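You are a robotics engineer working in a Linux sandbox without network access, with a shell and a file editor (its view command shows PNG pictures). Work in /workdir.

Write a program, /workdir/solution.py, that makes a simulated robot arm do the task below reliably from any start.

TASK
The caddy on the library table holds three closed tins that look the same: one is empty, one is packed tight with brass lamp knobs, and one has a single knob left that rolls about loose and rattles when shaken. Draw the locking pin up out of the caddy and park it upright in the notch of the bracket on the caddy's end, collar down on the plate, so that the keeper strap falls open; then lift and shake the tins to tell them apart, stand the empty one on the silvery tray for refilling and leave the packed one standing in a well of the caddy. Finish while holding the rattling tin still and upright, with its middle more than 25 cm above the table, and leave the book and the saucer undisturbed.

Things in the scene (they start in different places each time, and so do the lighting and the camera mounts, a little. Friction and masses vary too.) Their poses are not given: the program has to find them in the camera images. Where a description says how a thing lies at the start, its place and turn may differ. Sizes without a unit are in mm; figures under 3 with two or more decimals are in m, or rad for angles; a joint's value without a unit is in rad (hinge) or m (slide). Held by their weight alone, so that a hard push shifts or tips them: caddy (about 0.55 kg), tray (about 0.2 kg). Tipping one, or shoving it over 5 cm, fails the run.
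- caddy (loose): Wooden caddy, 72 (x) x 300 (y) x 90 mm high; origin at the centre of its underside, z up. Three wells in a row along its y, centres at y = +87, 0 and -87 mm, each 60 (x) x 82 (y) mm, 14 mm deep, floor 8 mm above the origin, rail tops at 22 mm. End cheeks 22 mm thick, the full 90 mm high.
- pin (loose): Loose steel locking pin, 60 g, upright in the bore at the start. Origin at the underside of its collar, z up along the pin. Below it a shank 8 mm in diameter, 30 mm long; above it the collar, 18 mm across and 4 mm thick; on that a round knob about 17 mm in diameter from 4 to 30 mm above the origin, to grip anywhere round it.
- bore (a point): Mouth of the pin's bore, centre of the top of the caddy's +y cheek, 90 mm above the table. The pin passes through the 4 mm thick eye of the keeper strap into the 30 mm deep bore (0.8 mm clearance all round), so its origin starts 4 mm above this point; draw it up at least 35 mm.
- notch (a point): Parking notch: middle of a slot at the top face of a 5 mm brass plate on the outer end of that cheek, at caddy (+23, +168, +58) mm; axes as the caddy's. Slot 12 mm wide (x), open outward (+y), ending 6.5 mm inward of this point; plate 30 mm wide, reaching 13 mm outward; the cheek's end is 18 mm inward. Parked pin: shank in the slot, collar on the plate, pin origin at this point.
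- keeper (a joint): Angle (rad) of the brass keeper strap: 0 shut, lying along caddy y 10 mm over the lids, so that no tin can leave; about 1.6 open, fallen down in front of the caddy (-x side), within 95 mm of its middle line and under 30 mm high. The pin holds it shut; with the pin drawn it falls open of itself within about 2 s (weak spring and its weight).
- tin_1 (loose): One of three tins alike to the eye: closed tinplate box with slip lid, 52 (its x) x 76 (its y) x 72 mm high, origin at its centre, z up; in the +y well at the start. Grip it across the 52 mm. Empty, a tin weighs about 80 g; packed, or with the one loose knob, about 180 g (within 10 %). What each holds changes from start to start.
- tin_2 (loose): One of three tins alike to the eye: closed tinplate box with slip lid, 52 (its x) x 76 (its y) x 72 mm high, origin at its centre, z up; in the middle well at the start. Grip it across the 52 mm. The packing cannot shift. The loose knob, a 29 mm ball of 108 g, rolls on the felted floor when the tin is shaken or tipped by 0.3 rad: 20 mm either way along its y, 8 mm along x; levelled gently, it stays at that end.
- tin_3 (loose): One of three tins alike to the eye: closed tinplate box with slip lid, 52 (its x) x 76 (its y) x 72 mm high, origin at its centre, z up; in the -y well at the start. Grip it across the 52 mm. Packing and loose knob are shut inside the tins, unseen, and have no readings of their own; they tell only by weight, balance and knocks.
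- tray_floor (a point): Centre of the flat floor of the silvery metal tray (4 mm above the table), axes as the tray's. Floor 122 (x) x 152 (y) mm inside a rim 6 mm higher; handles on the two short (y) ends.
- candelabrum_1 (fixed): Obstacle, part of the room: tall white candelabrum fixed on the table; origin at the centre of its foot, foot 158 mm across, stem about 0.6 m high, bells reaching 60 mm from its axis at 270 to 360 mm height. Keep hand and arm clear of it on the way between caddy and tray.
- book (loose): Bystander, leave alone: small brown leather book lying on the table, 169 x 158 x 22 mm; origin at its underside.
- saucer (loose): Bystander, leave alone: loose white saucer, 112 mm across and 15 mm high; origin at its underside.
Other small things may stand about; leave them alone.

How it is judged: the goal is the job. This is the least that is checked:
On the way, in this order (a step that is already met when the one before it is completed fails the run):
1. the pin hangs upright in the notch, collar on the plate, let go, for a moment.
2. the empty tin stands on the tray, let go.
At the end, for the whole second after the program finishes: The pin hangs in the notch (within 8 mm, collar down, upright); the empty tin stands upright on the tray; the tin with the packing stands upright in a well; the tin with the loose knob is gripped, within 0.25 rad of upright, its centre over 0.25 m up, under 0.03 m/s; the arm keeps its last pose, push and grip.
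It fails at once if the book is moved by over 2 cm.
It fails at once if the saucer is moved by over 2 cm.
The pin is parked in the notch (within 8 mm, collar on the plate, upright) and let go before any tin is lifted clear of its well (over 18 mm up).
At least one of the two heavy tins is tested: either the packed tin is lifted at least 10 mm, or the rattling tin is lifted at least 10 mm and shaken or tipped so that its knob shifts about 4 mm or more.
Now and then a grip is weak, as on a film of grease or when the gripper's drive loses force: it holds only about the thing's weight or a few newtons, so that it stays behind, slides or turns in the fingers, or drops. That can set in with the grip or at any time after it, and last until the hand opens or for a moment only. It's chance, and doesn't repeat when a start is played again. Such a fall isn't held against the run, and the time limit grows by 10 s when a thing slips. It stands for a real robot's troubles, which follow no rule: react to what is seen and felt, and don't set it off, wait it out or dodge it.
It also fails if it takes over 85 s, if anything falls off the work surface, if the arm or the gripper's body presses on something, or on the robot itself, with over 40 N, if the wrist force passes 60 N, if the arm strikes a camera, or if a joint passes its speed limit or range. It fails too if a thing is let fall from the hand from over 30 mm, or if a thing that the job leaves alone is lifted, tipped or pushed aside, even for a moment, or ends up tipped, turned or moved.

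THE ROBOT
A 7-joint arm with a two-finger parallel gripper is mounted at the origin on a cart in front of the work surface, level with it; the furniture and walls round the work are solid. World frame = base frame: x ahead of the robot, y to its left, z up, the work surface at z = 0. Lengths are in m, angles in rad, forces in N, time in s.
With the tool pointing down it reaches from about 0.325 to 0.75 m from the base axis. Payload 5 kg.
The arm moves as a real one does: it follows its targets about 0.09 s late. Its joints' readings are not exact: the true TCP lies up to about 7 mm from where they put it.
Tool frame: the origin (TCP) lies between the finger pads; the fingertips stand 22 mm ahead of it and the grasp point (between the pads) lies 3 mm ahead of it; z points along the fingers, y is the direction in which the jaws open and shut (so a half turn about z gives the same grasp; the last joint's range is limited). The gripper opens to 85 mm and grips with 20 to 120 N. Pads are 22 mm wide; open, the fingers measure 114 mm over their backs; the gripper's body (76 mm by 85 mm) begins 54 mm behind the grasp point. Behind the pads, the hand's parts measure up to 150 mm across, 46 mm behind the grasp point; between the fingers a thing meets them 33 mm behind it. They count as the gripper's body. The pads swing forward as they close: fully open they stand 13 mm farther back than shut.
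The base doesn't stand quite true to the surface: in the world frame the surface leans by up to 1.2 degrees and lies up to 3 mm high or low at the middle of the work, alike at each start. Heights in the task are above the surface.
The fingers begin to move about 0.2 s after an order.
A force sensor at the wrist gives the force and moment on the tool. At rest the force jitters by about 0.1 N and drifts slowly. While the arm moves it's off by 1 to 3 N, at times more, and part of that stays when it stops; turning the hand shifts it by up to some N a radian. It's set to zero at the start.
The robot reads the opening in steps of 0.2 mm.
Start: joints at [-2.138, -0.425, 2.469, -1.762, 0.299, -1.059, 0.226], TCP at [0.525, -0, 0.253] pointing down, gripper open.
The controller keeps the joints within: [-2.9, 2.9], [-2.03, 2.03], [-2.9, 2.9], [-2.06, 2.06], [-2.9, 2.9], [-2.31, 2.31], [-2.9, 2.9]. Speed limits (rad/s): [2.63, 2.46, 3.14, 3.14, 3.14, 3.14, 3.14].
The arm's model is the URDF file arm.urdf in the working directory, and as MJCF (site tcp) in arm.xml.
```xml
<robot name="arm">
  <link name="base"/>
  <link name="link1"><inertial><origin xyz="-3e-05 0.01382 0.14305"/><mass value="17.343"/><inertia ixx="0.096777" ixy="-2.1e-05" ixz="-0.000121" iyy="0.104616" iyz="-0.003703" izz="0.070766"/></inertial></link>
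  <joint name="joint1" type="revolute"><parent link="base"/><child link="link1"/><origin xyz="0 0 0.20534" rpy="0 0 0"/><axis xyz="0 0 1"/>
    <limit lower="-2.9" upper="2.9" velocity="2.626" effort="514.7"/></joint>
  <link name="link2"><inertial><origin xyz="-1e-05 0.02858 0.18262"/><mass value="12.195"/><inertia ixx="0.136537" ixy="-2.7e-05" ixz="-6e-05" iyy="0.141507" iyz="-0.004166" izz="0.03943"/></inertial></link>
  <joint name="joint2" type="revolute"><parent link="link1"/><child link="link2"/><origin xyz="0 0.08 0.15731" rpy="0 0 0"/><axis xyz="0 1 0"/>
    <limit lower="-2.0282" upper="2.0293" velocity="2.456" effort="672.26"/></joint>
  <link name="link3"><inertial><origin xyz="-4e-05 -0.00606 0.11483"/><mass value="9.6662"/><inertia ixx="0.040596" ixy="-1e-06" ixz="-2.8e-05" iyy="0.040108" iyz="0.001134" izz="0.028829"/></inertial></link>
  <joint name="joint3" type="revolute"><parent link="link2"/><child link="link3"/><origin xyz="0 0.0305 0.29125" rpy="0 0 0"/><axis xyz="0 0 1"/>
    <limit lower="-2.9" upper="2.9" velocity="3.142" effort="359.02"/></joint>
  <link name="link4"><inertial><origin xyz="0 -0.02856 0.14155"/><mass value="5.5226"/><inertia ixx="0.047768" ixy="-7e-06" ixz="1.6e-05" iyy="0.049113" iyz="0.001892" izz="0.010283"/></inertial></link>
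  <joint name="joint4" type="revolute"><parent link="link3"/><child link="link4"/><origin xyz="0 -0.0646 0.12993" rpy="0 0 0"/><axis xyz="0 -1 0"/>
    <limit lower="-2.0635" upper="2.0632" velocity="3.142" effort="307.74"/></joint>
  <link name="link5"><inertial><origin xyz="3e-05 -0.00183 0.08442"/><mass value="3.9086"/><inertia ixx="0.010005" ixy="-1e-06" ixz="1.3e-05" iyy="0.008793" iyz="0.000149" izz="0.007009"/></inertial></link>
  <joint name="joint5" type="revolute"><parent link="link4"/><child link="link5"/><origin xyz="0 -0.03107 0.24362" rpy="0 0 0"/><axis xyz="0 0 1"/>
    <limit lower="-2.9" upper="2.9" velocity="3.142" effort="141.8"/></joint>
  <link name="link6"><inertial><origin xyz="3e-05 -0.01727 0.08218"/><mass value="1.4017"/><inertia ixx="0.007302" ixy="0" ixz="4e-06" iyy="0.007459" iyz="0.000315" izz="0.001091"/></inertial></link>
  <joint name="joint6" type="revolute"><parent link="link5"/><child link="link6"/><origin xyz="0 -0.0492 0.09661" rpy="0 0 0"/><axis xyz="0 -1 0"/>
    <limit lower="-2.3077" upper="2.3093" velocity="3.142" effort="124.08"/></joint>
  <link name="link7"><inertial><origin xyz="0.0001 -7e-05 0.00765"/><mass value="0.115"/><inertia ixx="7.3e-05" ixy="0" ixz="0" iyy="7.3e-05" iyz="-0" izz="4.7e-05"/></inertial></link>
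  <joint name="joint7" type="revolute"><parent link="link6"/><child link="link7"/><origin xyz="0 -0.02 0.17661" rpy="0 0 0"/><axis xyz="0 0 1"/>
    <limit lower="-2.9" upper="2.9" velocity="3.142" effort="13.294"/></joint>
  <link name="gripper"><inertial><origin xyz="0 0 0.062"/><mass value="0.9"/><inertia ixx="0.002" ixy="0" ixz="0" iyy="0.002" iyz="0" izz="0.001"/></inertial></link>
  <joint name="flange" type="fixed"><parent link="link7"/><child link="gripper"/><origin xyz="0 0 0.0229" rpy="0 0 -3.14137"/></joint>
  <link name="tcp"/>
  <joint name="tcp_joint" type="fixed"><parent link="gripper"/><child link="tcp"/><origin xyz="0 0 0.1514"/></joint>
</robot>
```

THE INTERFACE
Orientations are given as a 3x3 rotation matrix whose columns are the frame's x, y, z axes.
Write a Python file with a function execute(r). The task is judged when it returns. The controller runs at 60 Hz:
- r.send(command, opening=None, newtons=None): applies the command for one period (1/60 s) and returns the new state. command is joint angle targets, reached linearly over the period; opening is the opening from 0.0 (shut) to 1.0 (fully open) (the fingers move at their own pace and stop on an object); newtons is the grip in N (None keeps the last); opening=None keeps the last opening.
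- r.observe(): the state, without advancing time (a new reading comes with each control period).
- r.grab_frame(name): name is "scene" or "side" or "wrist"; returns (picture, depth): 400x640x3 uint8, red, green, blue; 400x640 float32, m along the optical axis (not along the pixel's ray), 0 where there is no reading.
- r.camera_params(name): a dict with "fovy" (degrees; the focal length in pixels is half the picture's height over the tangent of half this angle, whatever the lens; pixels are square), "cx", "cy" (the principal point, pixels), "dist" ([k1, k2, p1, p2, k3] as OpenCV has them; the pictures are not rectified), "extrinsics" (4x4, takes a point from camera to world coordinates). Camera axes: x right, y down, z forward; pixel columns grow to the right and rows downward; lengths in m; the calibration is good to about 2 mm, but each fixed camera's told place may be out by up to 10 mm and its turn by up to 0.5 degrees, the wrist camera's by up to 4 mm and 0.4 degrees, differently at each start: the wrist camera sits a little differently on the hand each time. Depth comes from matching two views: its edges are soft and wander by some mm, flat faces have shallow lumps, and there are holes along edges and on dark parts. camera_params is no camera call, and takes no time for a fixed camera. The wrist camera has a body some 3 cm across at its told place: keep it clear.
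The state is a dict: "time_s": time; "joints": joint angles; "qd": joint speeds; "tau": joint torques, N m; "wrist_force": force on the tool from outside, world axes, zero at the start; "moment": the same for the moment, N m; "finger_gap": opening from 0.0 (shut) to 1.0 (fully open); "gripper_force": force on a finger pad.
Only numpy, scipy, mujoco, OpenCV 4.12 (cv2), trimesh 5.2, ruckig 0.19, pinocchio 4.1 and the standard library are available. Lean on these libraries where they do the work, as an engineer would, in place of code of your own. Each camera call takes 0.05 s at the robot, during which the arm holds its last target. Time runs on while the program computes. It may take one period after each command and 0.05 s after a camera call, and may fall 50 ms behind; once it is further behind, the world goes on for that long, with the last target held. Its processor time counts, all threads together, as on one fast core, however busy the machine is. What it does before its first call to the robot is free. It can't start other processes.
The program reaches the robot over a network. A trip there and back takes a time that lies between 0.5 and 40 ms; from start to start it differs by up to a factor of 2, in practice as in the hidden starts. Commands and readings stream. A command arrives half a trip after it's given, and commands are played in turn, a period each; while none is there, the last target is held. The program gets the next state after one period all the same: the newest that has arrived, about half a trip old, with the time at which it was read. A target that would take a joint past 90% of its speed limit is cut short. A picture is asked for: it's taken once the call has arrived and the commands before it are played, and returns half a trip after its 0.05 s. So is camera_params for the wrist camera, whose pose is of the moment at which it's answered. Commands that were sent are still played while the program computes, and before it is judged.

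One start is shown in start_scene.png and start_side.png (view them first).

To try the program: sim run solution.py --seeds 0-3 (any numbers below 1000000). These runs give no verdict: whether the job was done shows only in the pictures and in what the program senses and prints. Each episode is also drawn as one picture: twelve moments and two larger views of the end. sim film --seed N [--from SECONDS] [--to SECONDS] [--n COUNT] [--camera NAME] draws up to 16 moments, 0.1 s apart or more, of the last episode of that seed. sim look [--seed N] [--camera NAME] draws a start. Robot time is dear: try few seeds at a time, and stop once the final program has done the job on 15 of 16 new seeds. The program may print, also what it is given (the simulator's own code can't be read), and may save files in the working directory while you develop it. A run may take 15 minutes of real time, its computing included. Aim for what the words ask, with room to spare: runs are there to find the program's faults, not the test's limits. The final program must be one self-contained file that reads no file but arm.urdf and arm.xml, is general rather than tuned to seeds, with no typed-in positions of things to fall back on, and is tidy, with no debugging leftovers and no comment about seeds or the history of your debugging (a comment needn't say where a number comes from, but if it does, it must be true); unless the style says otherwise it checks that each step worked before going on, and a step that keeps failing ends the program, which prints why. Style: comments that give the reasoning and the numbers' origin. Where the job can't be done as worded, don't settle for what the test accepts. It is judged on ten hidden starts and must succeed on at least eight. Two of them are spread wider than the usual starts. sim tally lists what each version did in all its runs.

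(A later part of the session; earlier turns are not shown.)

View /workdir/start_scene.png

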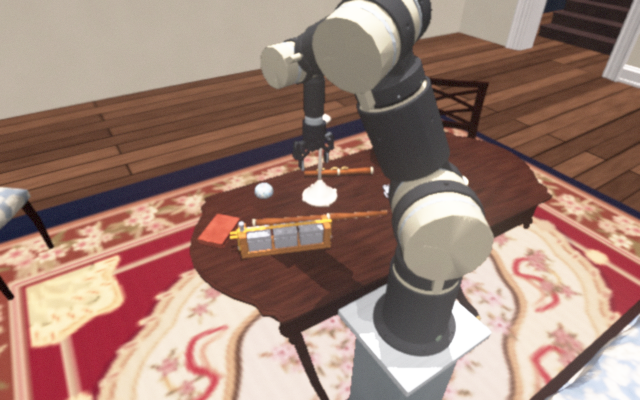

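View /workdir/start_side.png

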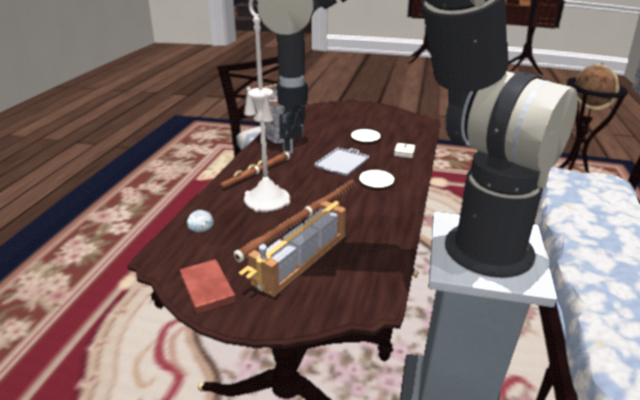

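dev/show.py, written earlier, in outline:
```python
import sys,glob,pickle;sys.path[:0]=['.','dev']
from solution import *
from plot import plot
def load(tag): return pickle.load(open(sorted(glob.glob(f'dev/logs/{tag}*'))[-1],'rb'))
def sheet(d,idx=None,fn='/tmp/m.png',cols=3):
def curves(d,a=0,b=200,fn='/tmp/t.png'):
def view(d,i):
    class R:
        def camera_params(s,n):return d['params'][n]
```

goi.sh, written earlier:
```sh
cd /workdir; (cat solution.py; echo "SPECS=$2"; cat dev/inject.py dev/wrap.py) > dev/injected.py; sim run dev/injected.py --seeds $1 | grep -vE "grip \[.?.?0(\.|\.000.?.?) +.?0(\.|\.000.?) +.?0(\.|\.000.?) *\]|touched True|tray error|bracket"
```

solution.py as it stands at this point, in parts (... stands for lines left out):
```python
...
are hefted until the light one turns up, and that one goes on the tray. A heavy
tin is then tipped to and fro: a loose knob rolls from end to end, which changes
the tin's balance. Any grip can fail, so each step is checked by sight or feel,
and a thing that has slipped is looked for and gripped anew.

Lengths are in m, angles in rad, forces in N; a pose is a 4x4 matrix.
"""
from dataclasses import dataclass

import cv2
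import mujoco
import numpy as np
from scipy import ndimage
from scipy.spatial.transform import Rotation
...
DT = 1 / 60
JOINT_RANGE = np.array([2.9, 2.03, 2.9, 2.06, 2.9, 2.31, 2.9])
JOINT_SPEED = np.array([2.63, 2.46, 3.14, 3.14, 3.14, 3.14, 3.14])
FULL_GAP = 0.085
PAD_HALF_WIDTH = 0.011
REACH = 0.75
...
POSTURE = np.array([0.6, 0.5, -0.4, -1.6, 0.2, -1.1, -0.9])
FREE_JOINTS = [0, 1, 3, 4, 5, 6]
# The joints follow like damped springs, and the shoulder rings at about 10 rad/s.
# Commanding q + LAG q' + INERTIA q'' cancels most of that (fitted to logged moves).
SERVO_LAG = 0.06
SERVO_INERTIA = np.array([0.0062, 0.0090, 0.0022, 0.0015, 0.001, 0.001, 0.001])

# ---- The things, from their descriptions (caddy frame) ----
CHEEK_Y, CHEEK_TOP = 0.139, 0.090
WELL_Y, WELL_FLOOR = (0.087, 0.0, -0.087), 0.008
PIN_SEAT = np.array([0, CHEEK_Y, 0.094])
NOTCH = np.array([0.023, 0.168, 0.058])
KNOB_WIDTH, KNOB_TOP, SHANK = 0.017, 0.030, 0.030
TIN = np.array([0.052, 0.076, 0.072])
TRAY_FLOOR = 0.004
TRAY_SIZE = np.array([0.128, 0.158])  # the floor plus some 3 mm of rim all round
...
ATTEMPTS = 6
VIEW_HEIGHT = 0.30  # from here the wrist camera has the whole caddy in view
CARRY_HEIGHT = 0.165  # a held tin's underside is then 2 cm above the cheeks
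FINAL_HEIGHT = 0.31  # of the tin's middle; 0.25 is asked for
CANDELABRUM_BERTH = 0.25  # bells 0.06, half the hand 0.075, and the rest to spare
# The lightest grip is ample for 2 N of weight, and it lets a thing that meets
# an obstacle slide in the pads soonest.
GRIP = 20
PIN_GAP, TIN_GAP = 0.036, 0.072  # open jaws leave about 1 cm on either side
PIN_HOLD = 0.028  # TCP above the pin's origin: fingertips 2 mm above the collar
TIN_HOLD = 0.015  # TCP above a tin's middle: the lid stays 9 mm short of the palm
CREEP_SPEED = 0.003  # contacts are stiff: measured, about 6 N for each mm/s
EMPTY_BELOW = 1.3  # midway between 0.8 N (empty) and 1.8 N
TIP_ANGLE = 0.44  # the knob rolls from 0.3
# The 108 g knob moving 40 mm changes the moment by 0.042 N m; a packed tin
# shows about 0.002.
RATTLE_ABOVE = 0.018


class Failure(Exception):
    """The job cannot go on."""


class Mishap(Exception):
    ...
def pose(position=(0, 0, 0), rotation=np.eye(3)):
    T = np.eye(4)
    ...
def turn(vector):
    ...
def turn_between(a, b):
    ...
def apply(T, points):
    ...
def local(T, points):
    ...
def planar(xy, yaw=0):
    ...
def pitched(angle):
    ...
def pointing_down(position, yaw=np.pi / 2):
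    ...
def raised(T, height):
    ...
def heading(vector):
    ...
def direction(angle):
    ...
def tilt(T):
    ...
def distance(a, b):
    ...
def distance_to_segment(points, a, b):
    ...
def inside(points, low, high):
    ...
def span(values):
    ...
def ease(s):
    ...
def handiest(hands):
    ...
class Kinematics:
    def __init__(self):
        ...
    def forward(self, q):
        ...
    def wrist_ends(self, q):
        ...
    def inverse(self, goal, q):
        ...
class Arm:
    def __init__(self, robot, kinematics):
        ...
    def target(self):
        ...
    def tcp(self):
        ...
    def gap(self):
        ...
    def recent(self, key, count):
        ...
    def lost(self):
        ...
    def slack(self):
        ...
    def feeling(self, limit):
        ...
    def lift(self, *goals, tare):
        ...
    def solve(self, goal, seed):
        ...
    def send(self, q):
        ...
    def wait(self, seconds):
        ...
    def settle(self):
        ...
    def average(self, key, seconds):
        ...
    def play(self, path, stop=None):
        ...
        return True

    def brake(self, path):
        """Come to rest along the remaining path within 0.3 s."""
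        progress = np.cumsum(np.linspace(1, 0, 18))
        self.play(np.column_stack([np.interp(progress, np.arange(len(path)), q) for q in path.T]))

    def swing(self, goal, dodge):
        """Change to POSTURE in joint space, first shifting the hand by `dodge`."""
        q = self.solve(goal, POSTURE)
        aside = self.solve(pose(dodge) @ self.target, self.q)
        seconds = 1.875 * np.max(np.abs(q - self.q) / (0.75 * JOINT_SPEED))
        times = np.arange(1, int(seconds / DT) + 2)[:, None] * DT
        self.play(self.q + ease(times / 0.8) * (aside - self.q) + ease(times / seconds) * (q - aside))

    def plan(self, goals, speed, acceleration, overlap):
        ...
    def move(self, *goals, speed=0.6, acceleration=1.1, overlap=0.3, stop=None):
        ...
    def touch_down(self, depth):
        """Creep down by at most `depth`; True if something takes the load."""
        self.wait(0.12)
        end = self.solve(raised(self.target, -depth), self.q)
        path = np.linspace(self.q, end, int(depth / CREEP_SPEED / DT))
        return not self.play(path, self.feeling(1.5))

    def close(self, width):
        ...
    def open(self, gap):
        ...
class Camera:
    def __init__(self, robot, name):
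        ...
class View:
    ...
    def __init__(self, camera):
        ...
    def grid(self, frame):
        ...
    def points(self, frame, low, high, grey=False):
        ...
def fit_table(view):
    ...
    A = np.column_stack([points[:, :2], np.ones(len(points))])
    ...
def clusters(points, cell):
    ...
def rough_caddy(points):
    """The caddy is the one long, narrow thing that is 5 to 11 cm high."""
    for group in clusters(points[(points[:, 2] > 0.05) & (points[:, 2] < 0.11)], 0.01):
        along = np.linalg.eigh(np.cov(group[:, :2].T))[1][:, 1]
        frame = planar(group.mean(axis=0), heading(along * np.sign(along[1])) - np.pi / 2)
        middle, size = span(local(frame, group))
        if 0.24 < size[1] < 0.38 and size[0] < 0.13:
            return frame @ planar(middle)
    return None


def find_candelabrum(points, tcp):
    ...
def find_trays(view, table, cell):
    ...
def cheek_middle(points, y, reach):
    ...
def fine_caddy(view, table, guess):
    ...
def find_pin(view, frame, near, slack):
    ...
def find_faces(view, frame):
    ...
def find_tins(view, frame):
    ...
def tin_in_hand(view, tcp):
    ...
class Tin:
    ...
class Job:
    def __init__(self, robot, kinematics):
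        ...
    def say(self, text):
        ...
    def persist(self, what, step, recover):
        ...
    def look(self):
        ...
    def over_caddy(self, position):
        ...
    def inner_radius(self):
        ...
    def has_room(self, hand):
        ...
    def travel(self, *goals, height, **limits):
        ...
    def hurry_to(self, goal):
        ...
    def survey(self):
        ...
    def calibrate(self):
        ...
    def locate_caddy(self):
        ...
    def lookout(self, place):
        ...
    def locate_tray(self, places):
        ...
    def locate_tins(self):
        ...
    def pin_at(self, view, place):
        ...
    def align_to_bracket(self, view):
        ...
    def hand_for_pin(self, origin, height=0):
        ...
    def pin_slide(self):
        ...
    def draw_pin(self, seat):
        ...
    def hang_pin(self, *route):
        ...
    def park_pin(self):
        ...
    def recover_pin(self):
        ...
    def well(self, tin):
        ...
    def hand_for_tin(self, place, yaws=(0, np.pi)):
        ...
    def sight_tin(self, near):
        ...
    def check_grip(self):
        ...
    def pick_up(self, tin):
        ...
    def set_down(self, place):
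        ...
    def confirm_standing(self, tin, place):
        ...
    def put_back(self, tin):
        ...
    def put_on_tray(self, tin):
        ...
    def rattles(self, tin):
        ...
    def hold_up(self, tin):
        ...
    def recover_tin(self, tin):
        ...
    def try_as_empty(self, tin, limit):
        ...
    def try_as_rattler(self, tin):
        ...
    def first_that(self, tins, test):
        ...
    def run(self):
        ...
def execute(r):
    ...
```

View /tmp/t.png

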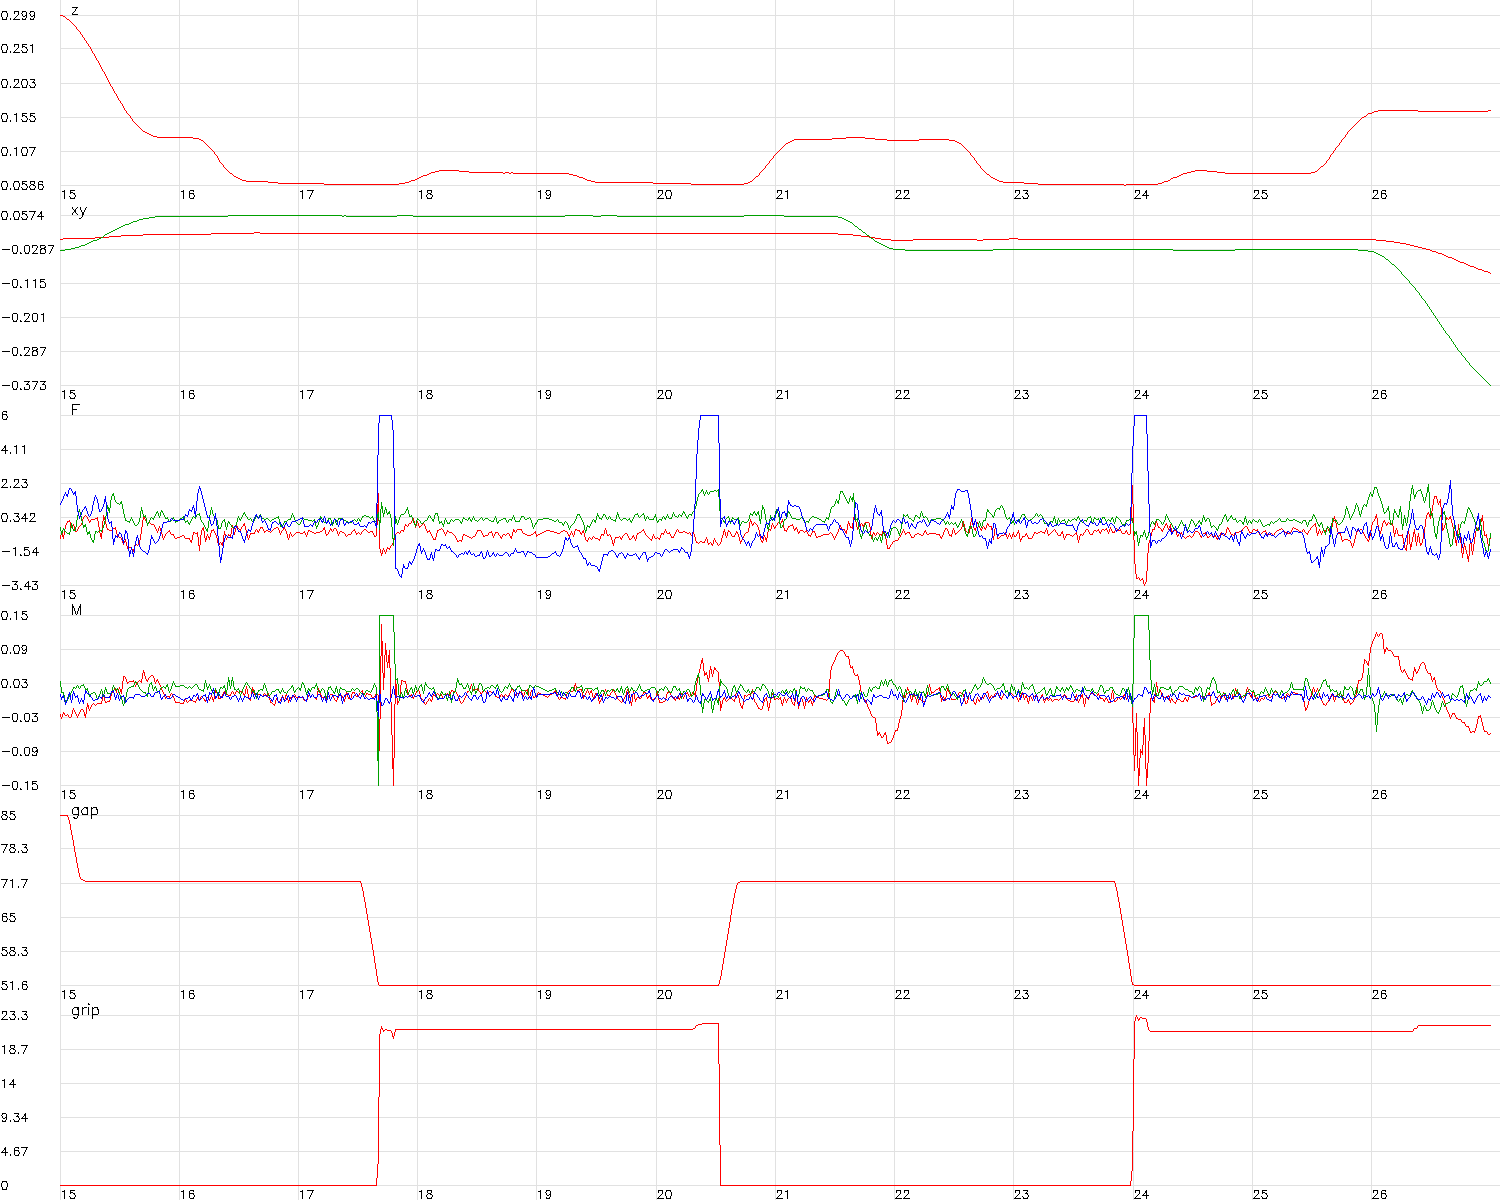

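```bash
cd /workdir; python - <<'E'
import sys;sys.path[:0]=['.','dev']
from show import *
for n in list(range(11,15))+[17,18,19,21,22,23,24,25,26,27]:
    d=load('%03d'%n);b=[];r=[];pin=[];hand=[]
    for name,(im,de),s in d['frames']:
        if name!='wrist':continue
        if .58<s['finger_gap']<.62:
            p=im[230:320,310:400].reshape(-1,3).astype(float);b.append(np.percentile(p[:,2],5));r.append(np.percentile(p[:,2]/p[:,0],5));hand.append(np.median(im[360:395,320:400,2]))
        if .15<s['finger_gap']<.22:pin.append(int(np.median(im[265:280,345:358,2])))
    print(n,'lid blue',min(b),'ratio',round(min(r),2),'hand',max(hand),'pin',pin)
E
```

```bash
cd /workdir; sed -n '/^# ---- The job/,$p' solution.py
```

```text
11 lid blue 124.0 ratio 1.01 hand 27.0 pin [254, 254]
12 lid blue 126.0 ratio 1.0 hand 79.0 pin [154, 157]
13 lid blue 139.0 ratio 1.06 hand 57.0 pin [197, 208]
14 lid blue 135.0 ratio 0.99 hand 51.0 pin [166, 165]
17 lid blue 162.0 ratio 1.02 hand 38.0 pin [240, 249]
18 lid blue 141.0 ratio 1.0 hand 49.0 pin [226, 236]
19 lid blue 161.0 ratio 1.02 hand 50.0 pin [207, 205]
21 lid blue 146.0 ratio 1.0 hand 45.0 pin [201, 197]
22 lid blue 171.0 ratio 1.01 hand 48.0 pin [255, 255]
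23 lid blue 148.0 ratio 1.03 hand 37.0 pin [226, 226]
24 lid blue 236.0 ratio 1.02 hand 38.0 pin [240, 249]
25 lid blue 184.0 ratio 1.02 hand 51.0 pin [128, 129]
26 lid blue 141.0 ratio 1.0 hand 49.0 pin [226, 236]
27 lid blue 185.0 ratio 0.99 hand 52.0 pin [197, 196]
```

```text
# ---- The job ----

@dataclass(eq=False)
class Tin:
    name: str
    well: float  # y of its own well
    pose: np.ndarray  # where it was last seen or set down; None after a fall
    weight: float = None


class Job:
    def __init__(self, robot, kinematics):
        self.arm = Arm(robot, kinematics)
        self.wrist = Camera(robot, "wrist")
        self.mount = np.linalg.inv(self.arm.tcp) @ self.wrist.pose
        self.fixed = [Camera(robot, name) for name in ("side", "scene")]
        self.caddy = self.tray = self.candelabrum = None
        self.tins = []
        self.grip = None  # the held tin's pose in the hand's frame

    def say(self, text):
        print(f"{self.arm.states[-1]['time_s']:5.1f} s  {text}")

    def persist(self, what, step, recover):
        """Do a step, recovering and trying again after each mishap."""
        for _ in range(ATTEMPTS):
            try:
                return step()
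            except Mishap as mishap:
                self.say(f"{what}: {mishap}")
                recover()
        raise Failure(f"{what} failed {ATTEMPTS} times")

    def look(self):
        self.arm.settle()
        self.wrist.pose = self.arm.tcp @ self.mount
        return View(self.wrist)

    def over_caddy(self, position):
        return self.caddy @ pointing_down(position)

    def inner_radius(self):
        """The distance from the base at which to pass the candelabrum; the elbow needs 0.38 m."""
        return np.clip(np.linalg.norm(self.candelabrum) - CANDELABRUM_BERTH, 0.38, 0.47)

    def has_room(self, hand):
        """Can the arm take this pose with its wrist, 62 mm in radius, 5 cm clear of the stem?"""
        q = self.arm.kin.inverse(hand, self.arm.q)
        return q is not None and distance_to_segment(self.candelabrum, *self.arm.kin.wrist_ends(q)[:, :2]) > 0.125

    def travel(self, *goals, height, **limits):
        """Rise to `height`, cross on the robot's side of the candelabrum, go through the goals."""
        start, end = self.arm.target, goals[0]
        if distance(start, end) < 0.01:
            return self.arm.move(*goals, **limits)
        height += self.caddy[2, 3]
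        route = [raised(start, height - start[2, 3])] if start[2, 3] < height - 0.002 else []
        first, last = heading(start[:3, 3]), heading(end[:3, 3])
        # The wrist sticks out 0.16 m to the left, so the hand has to stay inside
        # not only abreast of the candelabrum but for 0.45 rad to the right of it.
        gates = heading(self.candelabrum) - np.array([0, 0.45])
        shares = np.sort(np.clip((gates - first) / (last - first + 1e-9), 0, 1))
        if shares[0] == shares[1] or distance(start, end) < 0.15:
            shares = []
        for share in shares:
            position = np.append(self.inner_radius() * direction(first + share * (last - first)),
                                 max(height, start[2, 3] + share * (end[2, 3] - start[2, 3])))
            route.append(pose(position, turn(share * turn_between(start, end)) @ start[:3, :3]))
        if len(shares) == 0 and end[2, 3] < height - 0.002:
            route.append(raised(end, height - end[2, 3]))
        return self.arm.move(*route, *goals, **limits)

    def hurry_to(self, goal):
        """Travel empty-handed and well above everything on the table."""
        self.travel(goal, height=0.15, speed=0.8, acceleration=1.5, overlap=0.5)

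    # -- Finding things --

    def survey(self):
        """Find the caddy and the candelabrum roughly; return the places where the tray may be."""
        trays = []
        for camera in self.fixed:
            view = View(camera)
            table = fit_table(view)
            points = view.points(table, [0.15, -0.85, 0.04], [0.95, 0.85, 0.4])
            if self.caddy is None:
                self.caddy = rough_caddy(points)
            if self.candelabrum is None:
                self.candelabrum = find_candelabrum(points, self.arm.tcp)
            trays += [tray[:3, 3] for _, tray in find_trays(view, table, 0.008)]
        if self.caddy is None or self.candelabrum is None:
            raise Failure("the fixed cameras do not show both the caddy and the candelabrum")
        # The candelabrum's white foot looks much like a tray.
        return [place for place in trays if np.linalg.norm(place[:2] - self.candelabrum) > 0.13]

    def calibrate(self):
        """Correct the wrist camera's place so that it sees the open pads where they are."""
        points = self.look().points(self.arm.tcp, [-0.02, -0.056, -0.022], [0.02, 0.056, -0.002])
        faces, edges = [], []
        for side in (1, -1):
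            face = points[(np.abs(side * points[:, 1] - FULL_GAP / 2) < 0.007) & (np.abs(points[:, 0]) < 0.005)]
            if len(face) < 30:
                raise Failure("the finger pads are not seen")
            faces.append(np.median(face[:, 1]))
            edges.append(np.median(points[np.abs(side * (points[:, 1] - faces[-1]) - 0.003) < 0.0015, 0]))
        self.mount[:2, 3] -= [np.mean(edges) - PAD_HALF_WIDTH, np.mean(faces)]

    def locate_caddy(self):
        for extra in (0, 0.04, 0.08):
            above = self.over_caddy([0, 0, VIEW_HEIGHT + extra])
            if np.linalg.norm(above[:3, 3] - self.arm.target[:3, 3]) > 0.005:
                self.hurry_to(above)
            view = self.look()
            caddy = fine_caddy(view, fit_table(view), self.caddy)
            if caddy is not None:
                self.caddy = caddy
                return view
        raise Failure("the caddy's cheeks are not seen")

    def lookout(self, place):
        """A hand pose with `place` in view, at a radius that keeps clear of the candelabrum."""
        bearing = heading(place)
        radius = 0.47 if heading(self.candelabrum) - bearing > 0.5 else self.inner_radius()
        return pointing_down(np.append(radius * direction(bearing), VIEW_HEIGHT), bearing + 0.7)

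    def locate_tray(self, places):
        for place in places[:3]:
            self.hurry_to(self.lookout(place))
            view = self.look()
            # Seen from here the tray scores about 0.9, a saucer under 0.6.
            for score, tray in find_trays(view, fit_table(view), 0.005):
                if score > 0.73 and np.linalg.norm(tray[:2, 3] - self.candelabrum) > 0.13:
                    self.tray = tray
                    return
        raise Failure("the tray is not seen")

    def locate_tins(self):
        for _ in range(ATTEMPTS):
            view = self.locate_caddy()
            # A shut or falling strap shows over the lids or in front of them.
            over = view.points(self.caddy, [-0.04, -0.11, 0.088], [0.04, 0.11, 0.11])
            before = view.points(self.caddy, [-0.1, -0.11, 0.05], [-0.045, 0.11, 0.11])
            if len(over) + len(before) < 150:
                break
            self.arm.wait(0.8)
        else:
            raise Failure("the keeper has not fallen open")
        seen = find_tins(view, self.caddy)
        for number, y in enumerate(WELL_Y, 1):
            tin = Tin(f"tin {number}", y, None)
            tin.pose = next((T for T in seen if distance(T, self.well(tin)) < 0.015), None)
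            if tin.pose is None:
                raise Failure(f"{tin.name} is not seen in its well")
            self.tins.append(tin)

    # -- The pin --

    def pin_at(self, view, place):
        """Is the pin upright with its origin at this place in the caddy's frame?"""
        pin = find_pin(view, self.caddy, place, 0.006)
        return pin is not None and abs(pin[2] - place[2]) < 0.003 and np.linalg.norm(pin - place) < 0.007

    def align_to_bracket(self, view):
        """From near by, correct the caddy's place for the arm's error at the pin's end."""
        prongs = view.points(self.caddy, NOTCH + [-0.025, 0, -0.005], NOTCH + [0.025, 0.025, 0.006])
        if len(prongs) < 100:
            return
        height = np.median(prongs[:, 2])
        prongs = prongs[np.abs(prongs[:, 2] - height) < 0.002]
        x, width = span(prongs[:, 0])
        # The prongs reach 13 mm past the notch, of which the camera sees 12.
        seen = [x, np.percentile(prongs[:, 1], 98) - 0.012, height]
        self.say(f"bracket {(seen - NOTCH).round(4)} {width:.4f}")
        if abs(width - 0.029) < 0.004:
            self.caddy = self.caddy @ pose(seen - NOTCH)

    def hand_for_pin(self, origin, height=0):
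        # The pads sit 1 mm outboard, to pass the cheek's end with more room.
        return self.over_caddy(origin + [0, 0.001, PIN_HOLD + height])

    def pin_slide(self):
        """How far the held pin hangs below the place at which it is meant to be held."""
        knob = self.look().points(self.arm.tcp, [-0.012, -0.005, -0.012], [0.012, 0.005, 0.03], grey=True)
        if len(knob) < 40 or self.arm.lost():
            raise Mishap("it left the fingers")
        return np.percentile(knob[:, 2], 25) + KNOB_TOP - PIN_HOLD

    def draw_pin(self, seat):
        """Grip the pin and draw it half way: if badly held, it can still drop back."""
        arm = self.arm
        if not arm.move(self.hand_for_pin(seat, 0.04), self.hand_for_pin(seat), stop=arm.feeling(10)):
            raise Mishap("the fingers met something")
        tare = arm.average("wrist_force", 0.05)[2]
        arm.close(KNOB_WIDTH)
        free = arm.lift(self.hand_for_pin(seat, 0.018), tare=tare)
        slide = self.pin_slide()
        self.say(f"pin {seat.round(4)} slide {slide:.4f}")
        if not free or arm.slack() or slide > 0.004:
            raise Mishap("it is not coming with the hand")

    def hang_pin(self, *route):
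        """Bring the held pin along the route, put its shank in the slot and let go."""
        arm = self.arm
        for _ in range(ATTEMPTS):
            # The slot is open outward, so err that way. Its tip goes 8 mm in.
            entry = self.hand_for_pin(NOTCH + [0, 0.001, 0], SHANK - 0.008)
            entered = arm.move(*route, raised(entry, 0.02), entry,
                               speed=0.15, acceleration=0.7, overlap=0.4, stop=arm.feeling(6))
            if entered:
                break
            arm.move(raised(arm.target, 0.015))
            self.align_to_bracket(self.look())
            route = [self.hand_for_pin(NOTCH, SHANK + 0.045)]
        else:
            raise Failure("the pin does not go into the slot")
        rest = self.hand_for_pin(NOTCH, self.pin_slide())
        if arm.move(raised(rest, 0.003), speed=0.06, stop=arm.feeling(4)):
            ok = arm.touch_down(0.006)
            self.say(f"touched {ok} {arm.tcp[2,3]-rest[2,3]:.4f}")
        arm.open(PIN_GAP)

    def park_pin(self):
        self.arm.opening = PIN_GAP / FULL_GAP
        self.travel(self.hand_for_pin(PIN_SEAT, 0.04), height=0.15)
        view = self.look()
        if self.pin_at(view, NOTCH):
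            return
        self.align_to_bracket(view)
        pin = find_pin(view, self.caddy, PIN_SEAT, 0.03)
        if pin is None:
            raise Failure("the pin is neither in its bore nor in the notch")
        # The strap's spring makes the knob lean; gripped, it stands over the bore.
        self.draw_pin(np.append(PIN_SEAT[:2], pin[2]))
        # The shank's tip passes 12 mm over the keeper's eye.
        clear = PIN_SEAT[2] + SHANK + 0.012
        self.hang_pin(*(self.hand_for_pin(np.append(place[:2], clear)) for place in (PIN_SEAT, NOTCH)))
        self.arm.move(self.hand_for_pin(NOTCH, 0.06))
        if not self.pin_at(self.look(), NOTCH):
            raise Mishap("it does not hang in the notch")

    def recover_pin(self):
        self.arm.open(PIN_GAP)
        self.arm.move(raised(self.arm.target, 0.03))

    # -- The tins --

    def well(self, tin):
        """The tin's pose when it stands in the middle of its well."""
        return self.caddy @ pose([0, tin.well, WELL_FLOOR + TIN[2] / 2])

    def hand_for_tin(self, place, yaws=(0, np.pi)):
        """The hand's pose that puts the held tin at `place`, turned by one of the yaws."""
        return handiest([place @ planar((0, 0), yaw) @ np.linalg.inv(self.grip) for yaw in yaws])

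    def sight_tin(self, near):
        """The pose of the tin that the wrist camera sees within 2 cm of `near`, or None."""
        return next((T for T in find_tins(self.look(), self.caddy) if distance(T, near) < 0.02), None)

    def check_grip(self):
        """Measure the held tin's pose in the hand anew; False if it has shifted or the grip is slack."""
        before, seen = self.grip, tin_in_hand(self.look(), self.arm.tcp)
        if seen is None or self.arm.lost():
            raise Mishap("it left the fingers")
        slide = np.linalg.norm(seen[:3, 3] - before[:3, 3])
        twist = np.linalg.norm(turn_between(before, seen))
        self.say(f"grip {(seen[:3,3]-before[:3,3]).round(4)} {twist:.3f}")
        # The height is measured well; the rest is believed only beyond its own error.
        self.grip = seen if slide > 0.0025 or twist > 0.035 else raised(before, seen[2, 3] - before[2, 3])
        return slide < 0.005 and twist < 0.08 and not self.arm.slack()

    def pick_up(self, tin):
        """Grip a tin, lift it just clear of the rails and weigh it."""
        arm = self.arm
        self.grip = np.linalg.inv(pointing_down([0, 0, TIN_HOLD]))
        arm.opening = TIN_GAP / FULL_GAP
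        self.travel(raised(self.hand_for_tin(tin.pose), 0.065), height=0.125)
        seen = self.sight_tin(tin.pose)
        if seen is None:
            raise Mishap("it is not where it was")
        self.say(f"{tin.name} seen {local(self.well(tin), seen[:3,3]).round(4)} was {local(self.well(tin), tin.pose[:3,3]).round(4)} {turn_between(self.well(tin),seen).round(3)}")
        tin.pose = seen
        grasp = self.hand_for_tin(seen)
        if not arm.move(grasp @ pose([0, 0, -0.05]), grasp, overlap=0.8, stop=arm.feeling(10)):
            raise Mishap("the fingers met something")
        # The sensor drifts with every move, so it is tared here, just before the lift.
        tare = arm.average("wrist_force", 0.3)[2]
        arm.close(TIN[0])
        self.grip = np.linalg.inv(arm.tcp) @ grasp @ self.grip
        # It keeps some 0.2 N from the way it last moved: end going down, as before the tare.
        free = arm.lift(raised(grasp, 0.021), raised(grasp, 0.016), tare=tare)
        weight = tare - arm.average("wrist_force", 0.35)[2]
        if not (self.check_grip() and free):
            self.set_down(tin.pose)
            raise Mishap("it is not coming with the hand")
        tin.weight = weight
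        self.say(f"{tin.name} weighs {weight:.2f} N")

    def set_down(self, place):
        """Lower the held tin to `place`, let go and draw back.

        Hitting anything at speed would overload the wrist, so the grip is measured
        just before the last 2 cm, and the last 2 mm are crept.
        """
        arm = self.arm
        for _ in range(ATTEMPTS):
            rest = self.hand_for_tin(place)
            if arm.target[2, 3] > rest[2, 3] + 0.025:
                arm.move(raised(rest, 0.02), speed=0.15, acceleration=0.6, stop=arm.feeling(8))
            self.check_grip()
            rest = self.hand_for_tin(place)
            if arm.move(raised(rest, 0.002), speed=0.06, stop=arm.feeling(6)):
                ok = arm.touch_down(0.006)
                self.say(f"touched {ok} {arm.tcp[2,3]-rest[2,3]:.4f}")
                break
            self.say(f"blocked {arm.tcp[2,3]-rest[2,3]:.4f}")
            if arm.tcp[2, 3] < rest[2, 3] + 0.006:
                break
            arm.move(raised(arm.target, 0.006))
        else:
            raise Failure("something is in the way of the tin")
        arm.open(TIN_GAP)
        arm.move(raised(arm.target, 0.065))

    def confirm_standing(self, tin, place):
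        seen = self.sight_tin(place)
        if seen is None or tilt(seen) > 0.08 or abs(seen[2, 3] - place[2, 3]) > 0.005:
            raise Mishap("it does not stand where it was set down")
        tin.pose = seen

    def put_back(self, tin):
        place = self.well(tin)
        # If it came from its well, that spot has been seen from near by, which is more exact.
        if np.linalg.norm(tin.pose[:3, 3] - place[:3, 3]) < 0.006:
            place[:3, 3] = tin.pose[:3, 3]
        rest, here = self.hand_for_tin(place), self.arm.target
        if distance(here, rest) > 0.004 or here[2, 3] > rest[2, 3] + 0.1:
            self.travel(raised(rest, 0.09), height=CARRY_HEIGHT)
        self.set_down(place)
        self.confirm_standing(tin, place)

    def put_on_tray(self, tin):
        standing = pose([0, 0, TRAY_FLOOR + TIN[2] / 2])
        rest = self.hand_for_tin(self.tray @ standing, np.arange(4) * np.pi / 2)
        self.travel(raised(rest, 0.05), raised(rest, 0.022), height=CARRY_HEIGHT, overlap=0.35)
        # The floor's height is measured again from here, where the arm's error is the same.
        floor = self.look().points(self.tray, [-0.052, -0.066, -0.004], [0.052, 0.066, 0.012], grey=True)
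        error = np.median(floor[:, 2]) - TRAY_FLOOR if len(floor) > 200 else 0
        self.say(f"tray error {error:.4f} {len(floor)}")
        place = raised(self.tray @ standing, error)
        place[:3, :3] = rest[:3, :3] @ self.grip[:3, :3]
        self.set_down(place)
        self.confirm_standing(tin, place)

    def rattles(self, tin):
        """Tip the held tin either way, and compare its balance when levelled after each."""
        arm = self.arm
        # Just above its own well, so that if it drops its neighbours guide it back in.
        # Where the wrist cannot lean that far, higher up and nearer the caddy's middle.
        for y, z in ((tin.well, 0.13), (tin.well / 2, 0.155), (0, 0.155), (-tin.well, 0.155)):
            level = self.hand_for_tin(self.caddy @ pose([0, y, z]))
            pivot = pose(self.grip[:3, 3])
            tipped = [level @ pivot @ pitched(a) @ np.linalg.inv(pivot) for a in (TIP_ANGLE, -TIP_ANGLE)]
            if all(self.has_room(hand) for hand in tipped):
                break
        else:
            raise Failure("there is no room to tip the tin")
        self.travel(level, height=CARRY_HEIGHT)
        moments = []
        for hand in tipped:
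            arm.move(hand)
            arm.wait(0.2)
            arm.move(level)
            moments.append(arm.average("moment", 0.3) @ level[:3, 1])
            if not self.check_grip():
                self.put_back(tin)
                raise Mishap("it shifted in the fingers")
        shift = abs(moments[0] - moments[1])
        self.say(f"{tin.name}'s balance shifts by {shift:.3f} N m")
        return shift > RATTLE_ABOVE

    def hold_up(self, tin):
        self.arm.move(self.hand_for_tin(self.caddy @ pose([0, tin.well, FINAL_HEIGHT])))
        if not self.check_grip():
            self.put_back(tin)
            raise Mishap("it shifted in the fingers")

    def recover_tin(self, tin):
        """Let go, and look for the tin: first under the hand, then all along its way."""
        arm = self.arm
        here = arm.target
        arm.open(TIN_GAP)
        if here[2, 3] < 0.11:
            arm.move(raised(here, 0.065))
        seen = self.sight_tin(tin.pose) if distance(here, tin.pose) < 0.02 else None
        if seen is not None:
            tin.pose = seen
            return
        arm.opening = 1.0
        others = [other.pose for other in self.tins if other is not tin]
        for place in (here, self.caddy, self.tray):
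            if distance(place, self.caddy) < 0.15:
                view = self.locate_caddy()
            else:
                self.hurry_to(self.lookout(place[:3, 3]))
                view = self.look()
            for seen in find_tins(view, self.caddy):
                if all(distance(seen, other) > 0.025 for other in others):
                    tin.pose = seen
                    return
        raise Failure(f"{tin.name} has fallen and is not seen standing anywhere")

    def try_as_empty(self, tin, limit):
        self.pick_up(tin)
        if tin.weight < limit:
            self.put_on_tray(tin)
            return True
        self.put_back(tin)
        return False

    def try_as_rattler(self, tin):
        self.pick_up(tin)
        if self.rattles(tin):
            self.hold_up(tin)
            return True
        self.put_back(tin)
        return False

    def first_that(self, tins, test):
        for tin in tins:
            if self.persist(tin.name, lambda: test(tin), lambda: self.recover_tin(tin)):
                return tin
        return None

    def run(self):
        tray_places = self.survey()
        away = np.append(self.arm.tcp[:2, 3] - self.candelabrum, 0)
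        self.arm.swing(self.over_caddy([0, 0, VIEW_HEIGHT]), 0.06 * away / np.linalg.norm(away))
        self.calibrate()
        self.locate_caddy()
        self.persist("pin", self.park_pin, self.recover_pin)
        self.say("the pin is parked")
        self.arm.opening = 1.0
        self.locate_tray(tray_places)
        self.locate_tins()
        empty = self.first_that(self.tins, lambda tin: self.try_as_empty(tin, EMPTY_BELOW))
        if empty is None:
            raise Failure("no tin is light enough to be the empty one")
        self.say(f"{empty.name} is empty and stands on the tray")
        heavy = [tin for tin in reversed(self.tins) if tin is not empty]
        rattler = self.first_that(heavy, self.try_as_rattler)
        if rattler is None:
            raise Failure("neither heavy tin rattles")
        self.say(f"{rattler.name} rattles and is held up")


def execute(r):
    job = Job(r, Kinematics())
    try:
        job.run()
    except Failure as failure:
        job.say(f"stopped: {failure}")
```

```bash
cd /workdir; python - <<'E'
import re
s=open('solution.py').read()
def rep(a,b):
    global s
    assert s.count(a)==1,a
    s=s.replace(a,b)
def between(a,b,new):
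    global s
    i=s.index(a);j=s.index(b,i);s=s[:i]+new+s[j:]
s=re.sub(r' *self\.say\(f"(bracket|pin \{seat|touched|grip |blocked|tray error|\{tin.name\} seen).*\n','',s)
s=s.replace("ok = arm.touch_down","arm.touch_down")
rep("from dataclasses import dataclass","from dataclasses import dataclass, field")
between("    name: str","\n\nclass Job",'''    name: str
    well: float  # y of its own well
    pose: np.ndarray  # where it was last seen standing
    spot: np.ndarray = None  # its middle in the caddy's frame, as first seen from near by
    weights: list = field(default_factory=list)
''')
between("        for number, y in enumerate","    # -- The pin --",'''        for number, y in enumerate(WELL_Y, 1):
            in_well = [T for T in seen if distance(T, self.caddy @ planar((0, y))) < 0.015]
            if not in_well:
                raise Failure(f"tin {number} is not seen in its well")
            self.tins.append(Tin(f"tin {number}", y, in_well[0]))

''')
between("    def pin_at","    def align_to_bracket",'''    def pin_is_parked(self, view):
        pin = find_pin(view, self.caddy, NOTCH, 0.006)
        return pin is not None and abs(pin[2] - NOTCH[2]) < 0.003 and np.linalg.norm(pin - NOTCH) < 0.007

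''')
between("    def draw_pin","    def recover_pin",'''    def lower_pin(self, seat):
        """Lower the held pin until its collar rests at `seat`, and let go."""
        rest = self.hand_for_pin(seat, self.pin_slide())
        if self.arm.move(raised(rest, 0.003), speed=0.06, stop=self.arm.feeling(4)):
            self.arm.touch_down(0.006)
        self.arm.open(PIN_GAP)

    def draw_pin(self, seat):
        """Grip the pin and draw it half way, where a bad grip can still be undone."""
        arm = self.arm
        if not arm.move(self.hand_for_pin(seat, 0.04), self.hand_for_pin(seat), stop=arm.feeling(10)):
            raise Mishap("the fingers met something")
        tare = arm.average("wrist_force", 0.05)[2]
        arm.close(KNOB_WIDTH)
        free = arm.lift(self.hand_for_pin(seat, 0.018), tare=tare)
        if self.pin_slide() > 0.004 or arm.slack() or not free:
            self.lower_pin(seat)
            raise Mishap("it is not coming with the hand")

    def enter_slot(self):
        """Draw the held pin right out, bring it over and put its tip 8 mm into the slot."""
        arm, slide = self.arm, 0
        for _ in range(ATTEMPTS):
            # The slot is open outward, so err that way.
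            entry = self.hand_for_pin(NOTCH + [0, 0.001, 0], slide + SHANK - 0.008)
            # The tip crosses 12 mm above the keeper's eye.
            over = raised(entry, PIN_SEAT[2] - NOTCH[2] + 0.008 + 0.012)
            out = raised(arm.target, over[2, 3] - arm.target[2, 3])
            if arm.move(out, over, entry, speed=0.15, acceleration=0.7, overlap=0.35, stop=arm.feeling(6)):
                return
            arm.move(raised(arm.target, 0.01))
            slide = self.pin_slide()
            self.align_to_bracket(self.look())
        raise Failure("the pin does not go into the slot")

    def park_pin(self):
        self.arm.opening = PIN_GAP / FULL_GAP
        self.travel(self.hand_for_pin(PIN_SEAT, 0.04), height=0.15)
        view = self.look()
        self.align_to_bracket(view)
        if self.pin_is_parked(view):
            return
        seat = find_pin(view, self.caddy, PIN_SEAT, 0.03)
        if seat is not None:
            seat[:2] = PIN_SEAT[:2]  # the strap's spring makes the knob lean; gripped, it rights itself
        else:
            seat = find_pin(view, self.caddy, NOTCH, 0.012)
        if seat is None:
            raise Failure("the pin stands neither in its bore nor on the bracket")
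        self.draw_pin(seat)
        self.enter_slot()
        self.lower_pin(NOTCH)
        self.arm.move(self.hand_for_pin(NOTCH, 0.06))
        if not self.pin_is_parked(self.look()):
            raise Mishap("it does not hang in the notch")

''')
between("    def well(self","    def hand_for_tin","")
between("    def check_grip","    def pick_up",'''    def check_grip(self, tolerance=0.005):
        """Measure the held tin's pose in the hand anew; False if it has shifted or the grip is slack."""
        before, seen = self.grip, tin_in_hand(self.look(), self.arm.tcp)
        if self.arm.lost():
            raise Mishap("it left the fingers")
        if seen is None:
            return False
        slide = np.linalg.norm(seen[:3, 3] - before[:3, 3])
        twist = np.linalg.norm(turn_between(before, seen))
        # The height is measured well; the rest is believed only beyond its own error.
        self.grip = seen if slide > 0.0025 or twist > 0.035 else raised(before, seen[2, 3] - before[2, 3])
        return slide < tolerance and twist < 0.08 and not self.arm.slack()

''')
rep('''        tin.pose = seen
        grasp =''','''        tin.pose = seen
        if tin.spot is None:
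            tin.spot = local(self.caddy, seen[:3, 3])
        grasp =''')
rep("        tin.weight = weight\n","        tin.weights.append(weight)\n")
between("        place = self.well(tin)","        rest, here =","        place = self.caddy @ pose(tin.spot)\n")
rep('''        standing = pose([0, 0, TRAY_FLOOR + TIN[2] / 2])
''','''        # The grip is checked once more above the well: a fall on the way would topple the tin.
        self.arm.move(raised(self.arm.target, max(0, self.caddy[2, 3] + CARRY_HEIGHT - self.arm.target[2, 3])))
        if not self.check_grip():
            self.set_down(tin.pose)
            raise Mishap("it shifted in the fingers")
        standing = pose([0, 0, TRAY_FLOOR + TIN[2] / 2])
''')
rep("height=CARRY_HEIGHT, overlap=0.35)","height=CARRY_HEIGHT)")
rep("self.hand_for_tin(self.caddy @ pose([0, y, z]))","self.hand_for_tin(self.caddy @ pose([tin.spot[0], tin.spot[1] - tin.well + y, z]))")
rep("# Where the wrist cannot lean that far, higher up and nearer the caddy's middle.","# Where the wrist has no room to lean, higher up and further along the caddy.")
between("    def hold_up","    def recover_tin",'''    def hold_up(self, tin):
        """Raise the held tin, and see in two looks that it hangs upright and still."""
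        self.arm.move(self.hand_for_tin(self.caddy @ pose([*tin.spot[:2], FINAL_HEIGHT])))
        sound = self.check_grip(0.01)
        self.arm.wait(0.3)
        if not (sound and self.check_grip(0.0025) and tilt(self.arm.tcp @ self.grip) < 0.1):
            self.put_back(tin)
            raise Mishap("it shifted in the fingers")

''')
between("    def try_as_empty","    def first_that",'''    def try_as_empty(self, tin):
        self.pick_up(tin)
        weight = np.mean(tin.weights)
        # One heft can be 0.3 N out, so a close call is weighed up to three times.
        if abs(weight - EMPTY_BELOW) < 0.2 and len(tin.weights) < 3:
            self.set_down(tin.pose)
            raise Mishap("its weight is unclear")
        if weight < EMPTY_BELOW:
            self.put_on_tray(tin)
            return True
        self.put_back(tin)
        return False

    def try_as_rattler(self, tin):
        self.pick_up(tin)
        if np.mean(tin.weights) < EMPTY_BELOW - 0.3:
            self.put_back(tin)
            raise Failure(f"{tin.name} is light too, so the tray may hold the wrong tin")
        # A tin that has been felt to rattle is not tested again after a slip.
        tin.rattles = tin.rattles or self.rattles(tin)
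        if tin.rattles:
            self.hold_up(tin)
        else:
            self.put_back(tin)
        return tin.rattles

''')
rep("    weights: list = field(default_factory=list)\n","    weights: list = field(default_factory=list)\n    rattles: bool = False\n")
rep("lambda tin: self.try_as_empty(tin, EMPTY_BELOW)","self.try_as_empty")
rep('''    def first_that(self, tins, test):
''','''    def first_that(self, tins, test):
        """The first of the tins that passes the test, or None."""
''')
rep('''        """Creep down by at most `depth`; True if something takes the load."""''','''        """Creep down until something takes the load, by `depth` at most."""''')
rep("        return not self.play(path, self.feeling(1.5))","        self.play(path, self.feeling(1.5))")
rep('''"""The caddy is the one long, narrow thing that is 5 to 11 cm high."""''','''"""The one long, narrow thing 5 to 11 cm high. With its front to the robot, +y is to the left."""''')
rep("a packed tin\n# shows about 0.002.\nRATTLE_ABOVE = 0.018","packed tins\n# were measured at under 0.01.\nRATTLE_ABOVE = 0.02")
rep("WELL_Y, WELL_FLOOR = (0.087, 0.0, -0.087), 0.008","WELL_Y = (0.087, 0.0, -0.087)")
rep("fingertips 2 mm above the collar","fingertips just above the collar")
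rep("    def swing(self, goal, dodge):\n        \"\"\"Change to POSTURE in joint space, first shifting the hand by `dodge`.\"\"\"","    def swing(self, goal, aside):\n        \"\"\"Change to POSTURE in joint space, the hand first giving way by the vector `aside`.\"\"\"")
rep("        aside = self.solve(pose(dodge) @ self.target, self.q)","        via = self.solve(pose(aside) @ self.target, self.q)")
rep("(aside - self.q) + ease(times / seconds) * (q - aside)","(via - self.q) + ease(times / seconds) * (q - via)")
open('solution.py','w').write(s)
E
grep -n "WELL_FLOOR\|self.well\|pin_at\|self.say" solution.py; awk 'length>115' solution.py; sed -i 's/if st\[.t.\] is None: st/if st["t"] is None: st/' dev/inject.py
bash dev/goi.sh 4-7 "{17831:('draw_pin',1.75),19833:('lower_pin',0.4),17297:('hold_up',0.25),17282:('rattles',3.9)}"
```

```text
606:                self.say(f"{what}: {mishap}")
870:        self.say(f"{tin.name} weighs {weight:.2f} N")
951:        self.say(f"{tin.name}'s balance shifts by {shift:.3f} N m")
1028:        self.say("the pin is parked")
1035:        self.say(f"{empty.name} is empty and stands on the tray")
1040:        self.say(f"{rattler.name} rattles and is held up")
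seed 4: ran (57.8 s, 0.17 s of it while the program computed)
  peaks (forces smoothed over 0.04 s; joint_speed as a share of its limit): {'wrist_N': 13.32, 'joint_speed': 0.69}
  printed:
    INJECT draw_pin 1.75 5.6
      8.2 s  pin: it is not coming with the hand
     15.1 s  the pin is parked
     23.9 s  tin 1 weighs 1.86 N
     30.4 s  tin 2 weighs 1.83 N
     36.8 s  tin 3 weighs 0.76 N
     43.1 s  tin 3 is empty and stands on the tray
     49.3 s  tin 2 weighs 1.61 N
     54.7 s  tin 2's balance shifts by 0.041 N m
     56.4 s  tin 2 rattles and is held up
    log 031_17831
seed 5: ran (44.56 s, 0.22 s of it while the program computed)
  peaks (forces smoothed over 0.04 s; joint_speed as a share of its limit): {'wrist_N': 18.84, 'joint_speed': 0.69}
  printed:
    INJECT lower_pin 0.4 7.6
      9.2 s  the pin is parked
     17.9 s  tin 1 weighs 1.98 N
     24.2 s  tin 2 weighs 0.89 N
     30.4 s  tin 2 is empty and stands on the tray
     35.9 s  tin 3 weighs 1.99 N
     41.4 s  tin 3's balance shifts by 0.052 N m
     43.1 s  tin 3 rattles and is held up
    log 028_19833
seed 6: ran (45.81 s, 0.16 s of it while the program computed)
  peaks (forces smoothed over 0.04 s; joint_speed as a share of its limit): {'wrist_N': 17.51, 'joint_speed': 0.69}
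  printed:
      9.8 s  the pin is parked
     18.4 s  tin 1 weighs 0.86 N
     24.7 s  tin 1 is empty and stands on the tray
     30.7 s  tin 3 weighs 1.65 N
     36.2 s  tin 3's balance shifts by 0.035 N m
    INJECT hold_up 0.25 36.2
     37.1 s  tin 3: it left the fingers
     42.5 s  tin 3 weighs 1.72 N
     44.4 s  tin 3 rattles and is held up
    log 029_17297
seed 7: ran (57.55 s, 0.18 s of it while the program computed)
  peaks (forces smoothed over 0.04 s; joint_speed as a share of its limit): {'wrist_N': 19.14, 'joint_speed': 0.7}
  printed:
     10.1 s  the pin is parked
     19.1 s  tin 1 weighs 1.74 N
     25.3 s  tin 2 weighs 0.53 N
     31.7 s  tin 2 is empty and stands on the tray
     37.8 s  tin 3 weighs 1.83 N
    INJECT rattles 3.9 41.5
     42.4 s  tin 3: it left the fingers
     48.3 s  tin 3 weighs 1.82 N
     54.4 s  tin 3's balance shifts by 0.030 N m
     56.1 s  tin 3 rattles and is held up
    log 030_17282
seed 4 drawn, picture: /workdir/pics/film_38_4.png
seed 5 drawn, picture: /workdir/pics/film_38_5.png
seed 6 drawn, picture: /workdir/pics/film_38_6.png
seed 7 drawn, picture: /workdir/pics/film_38_7.png
4 run
```

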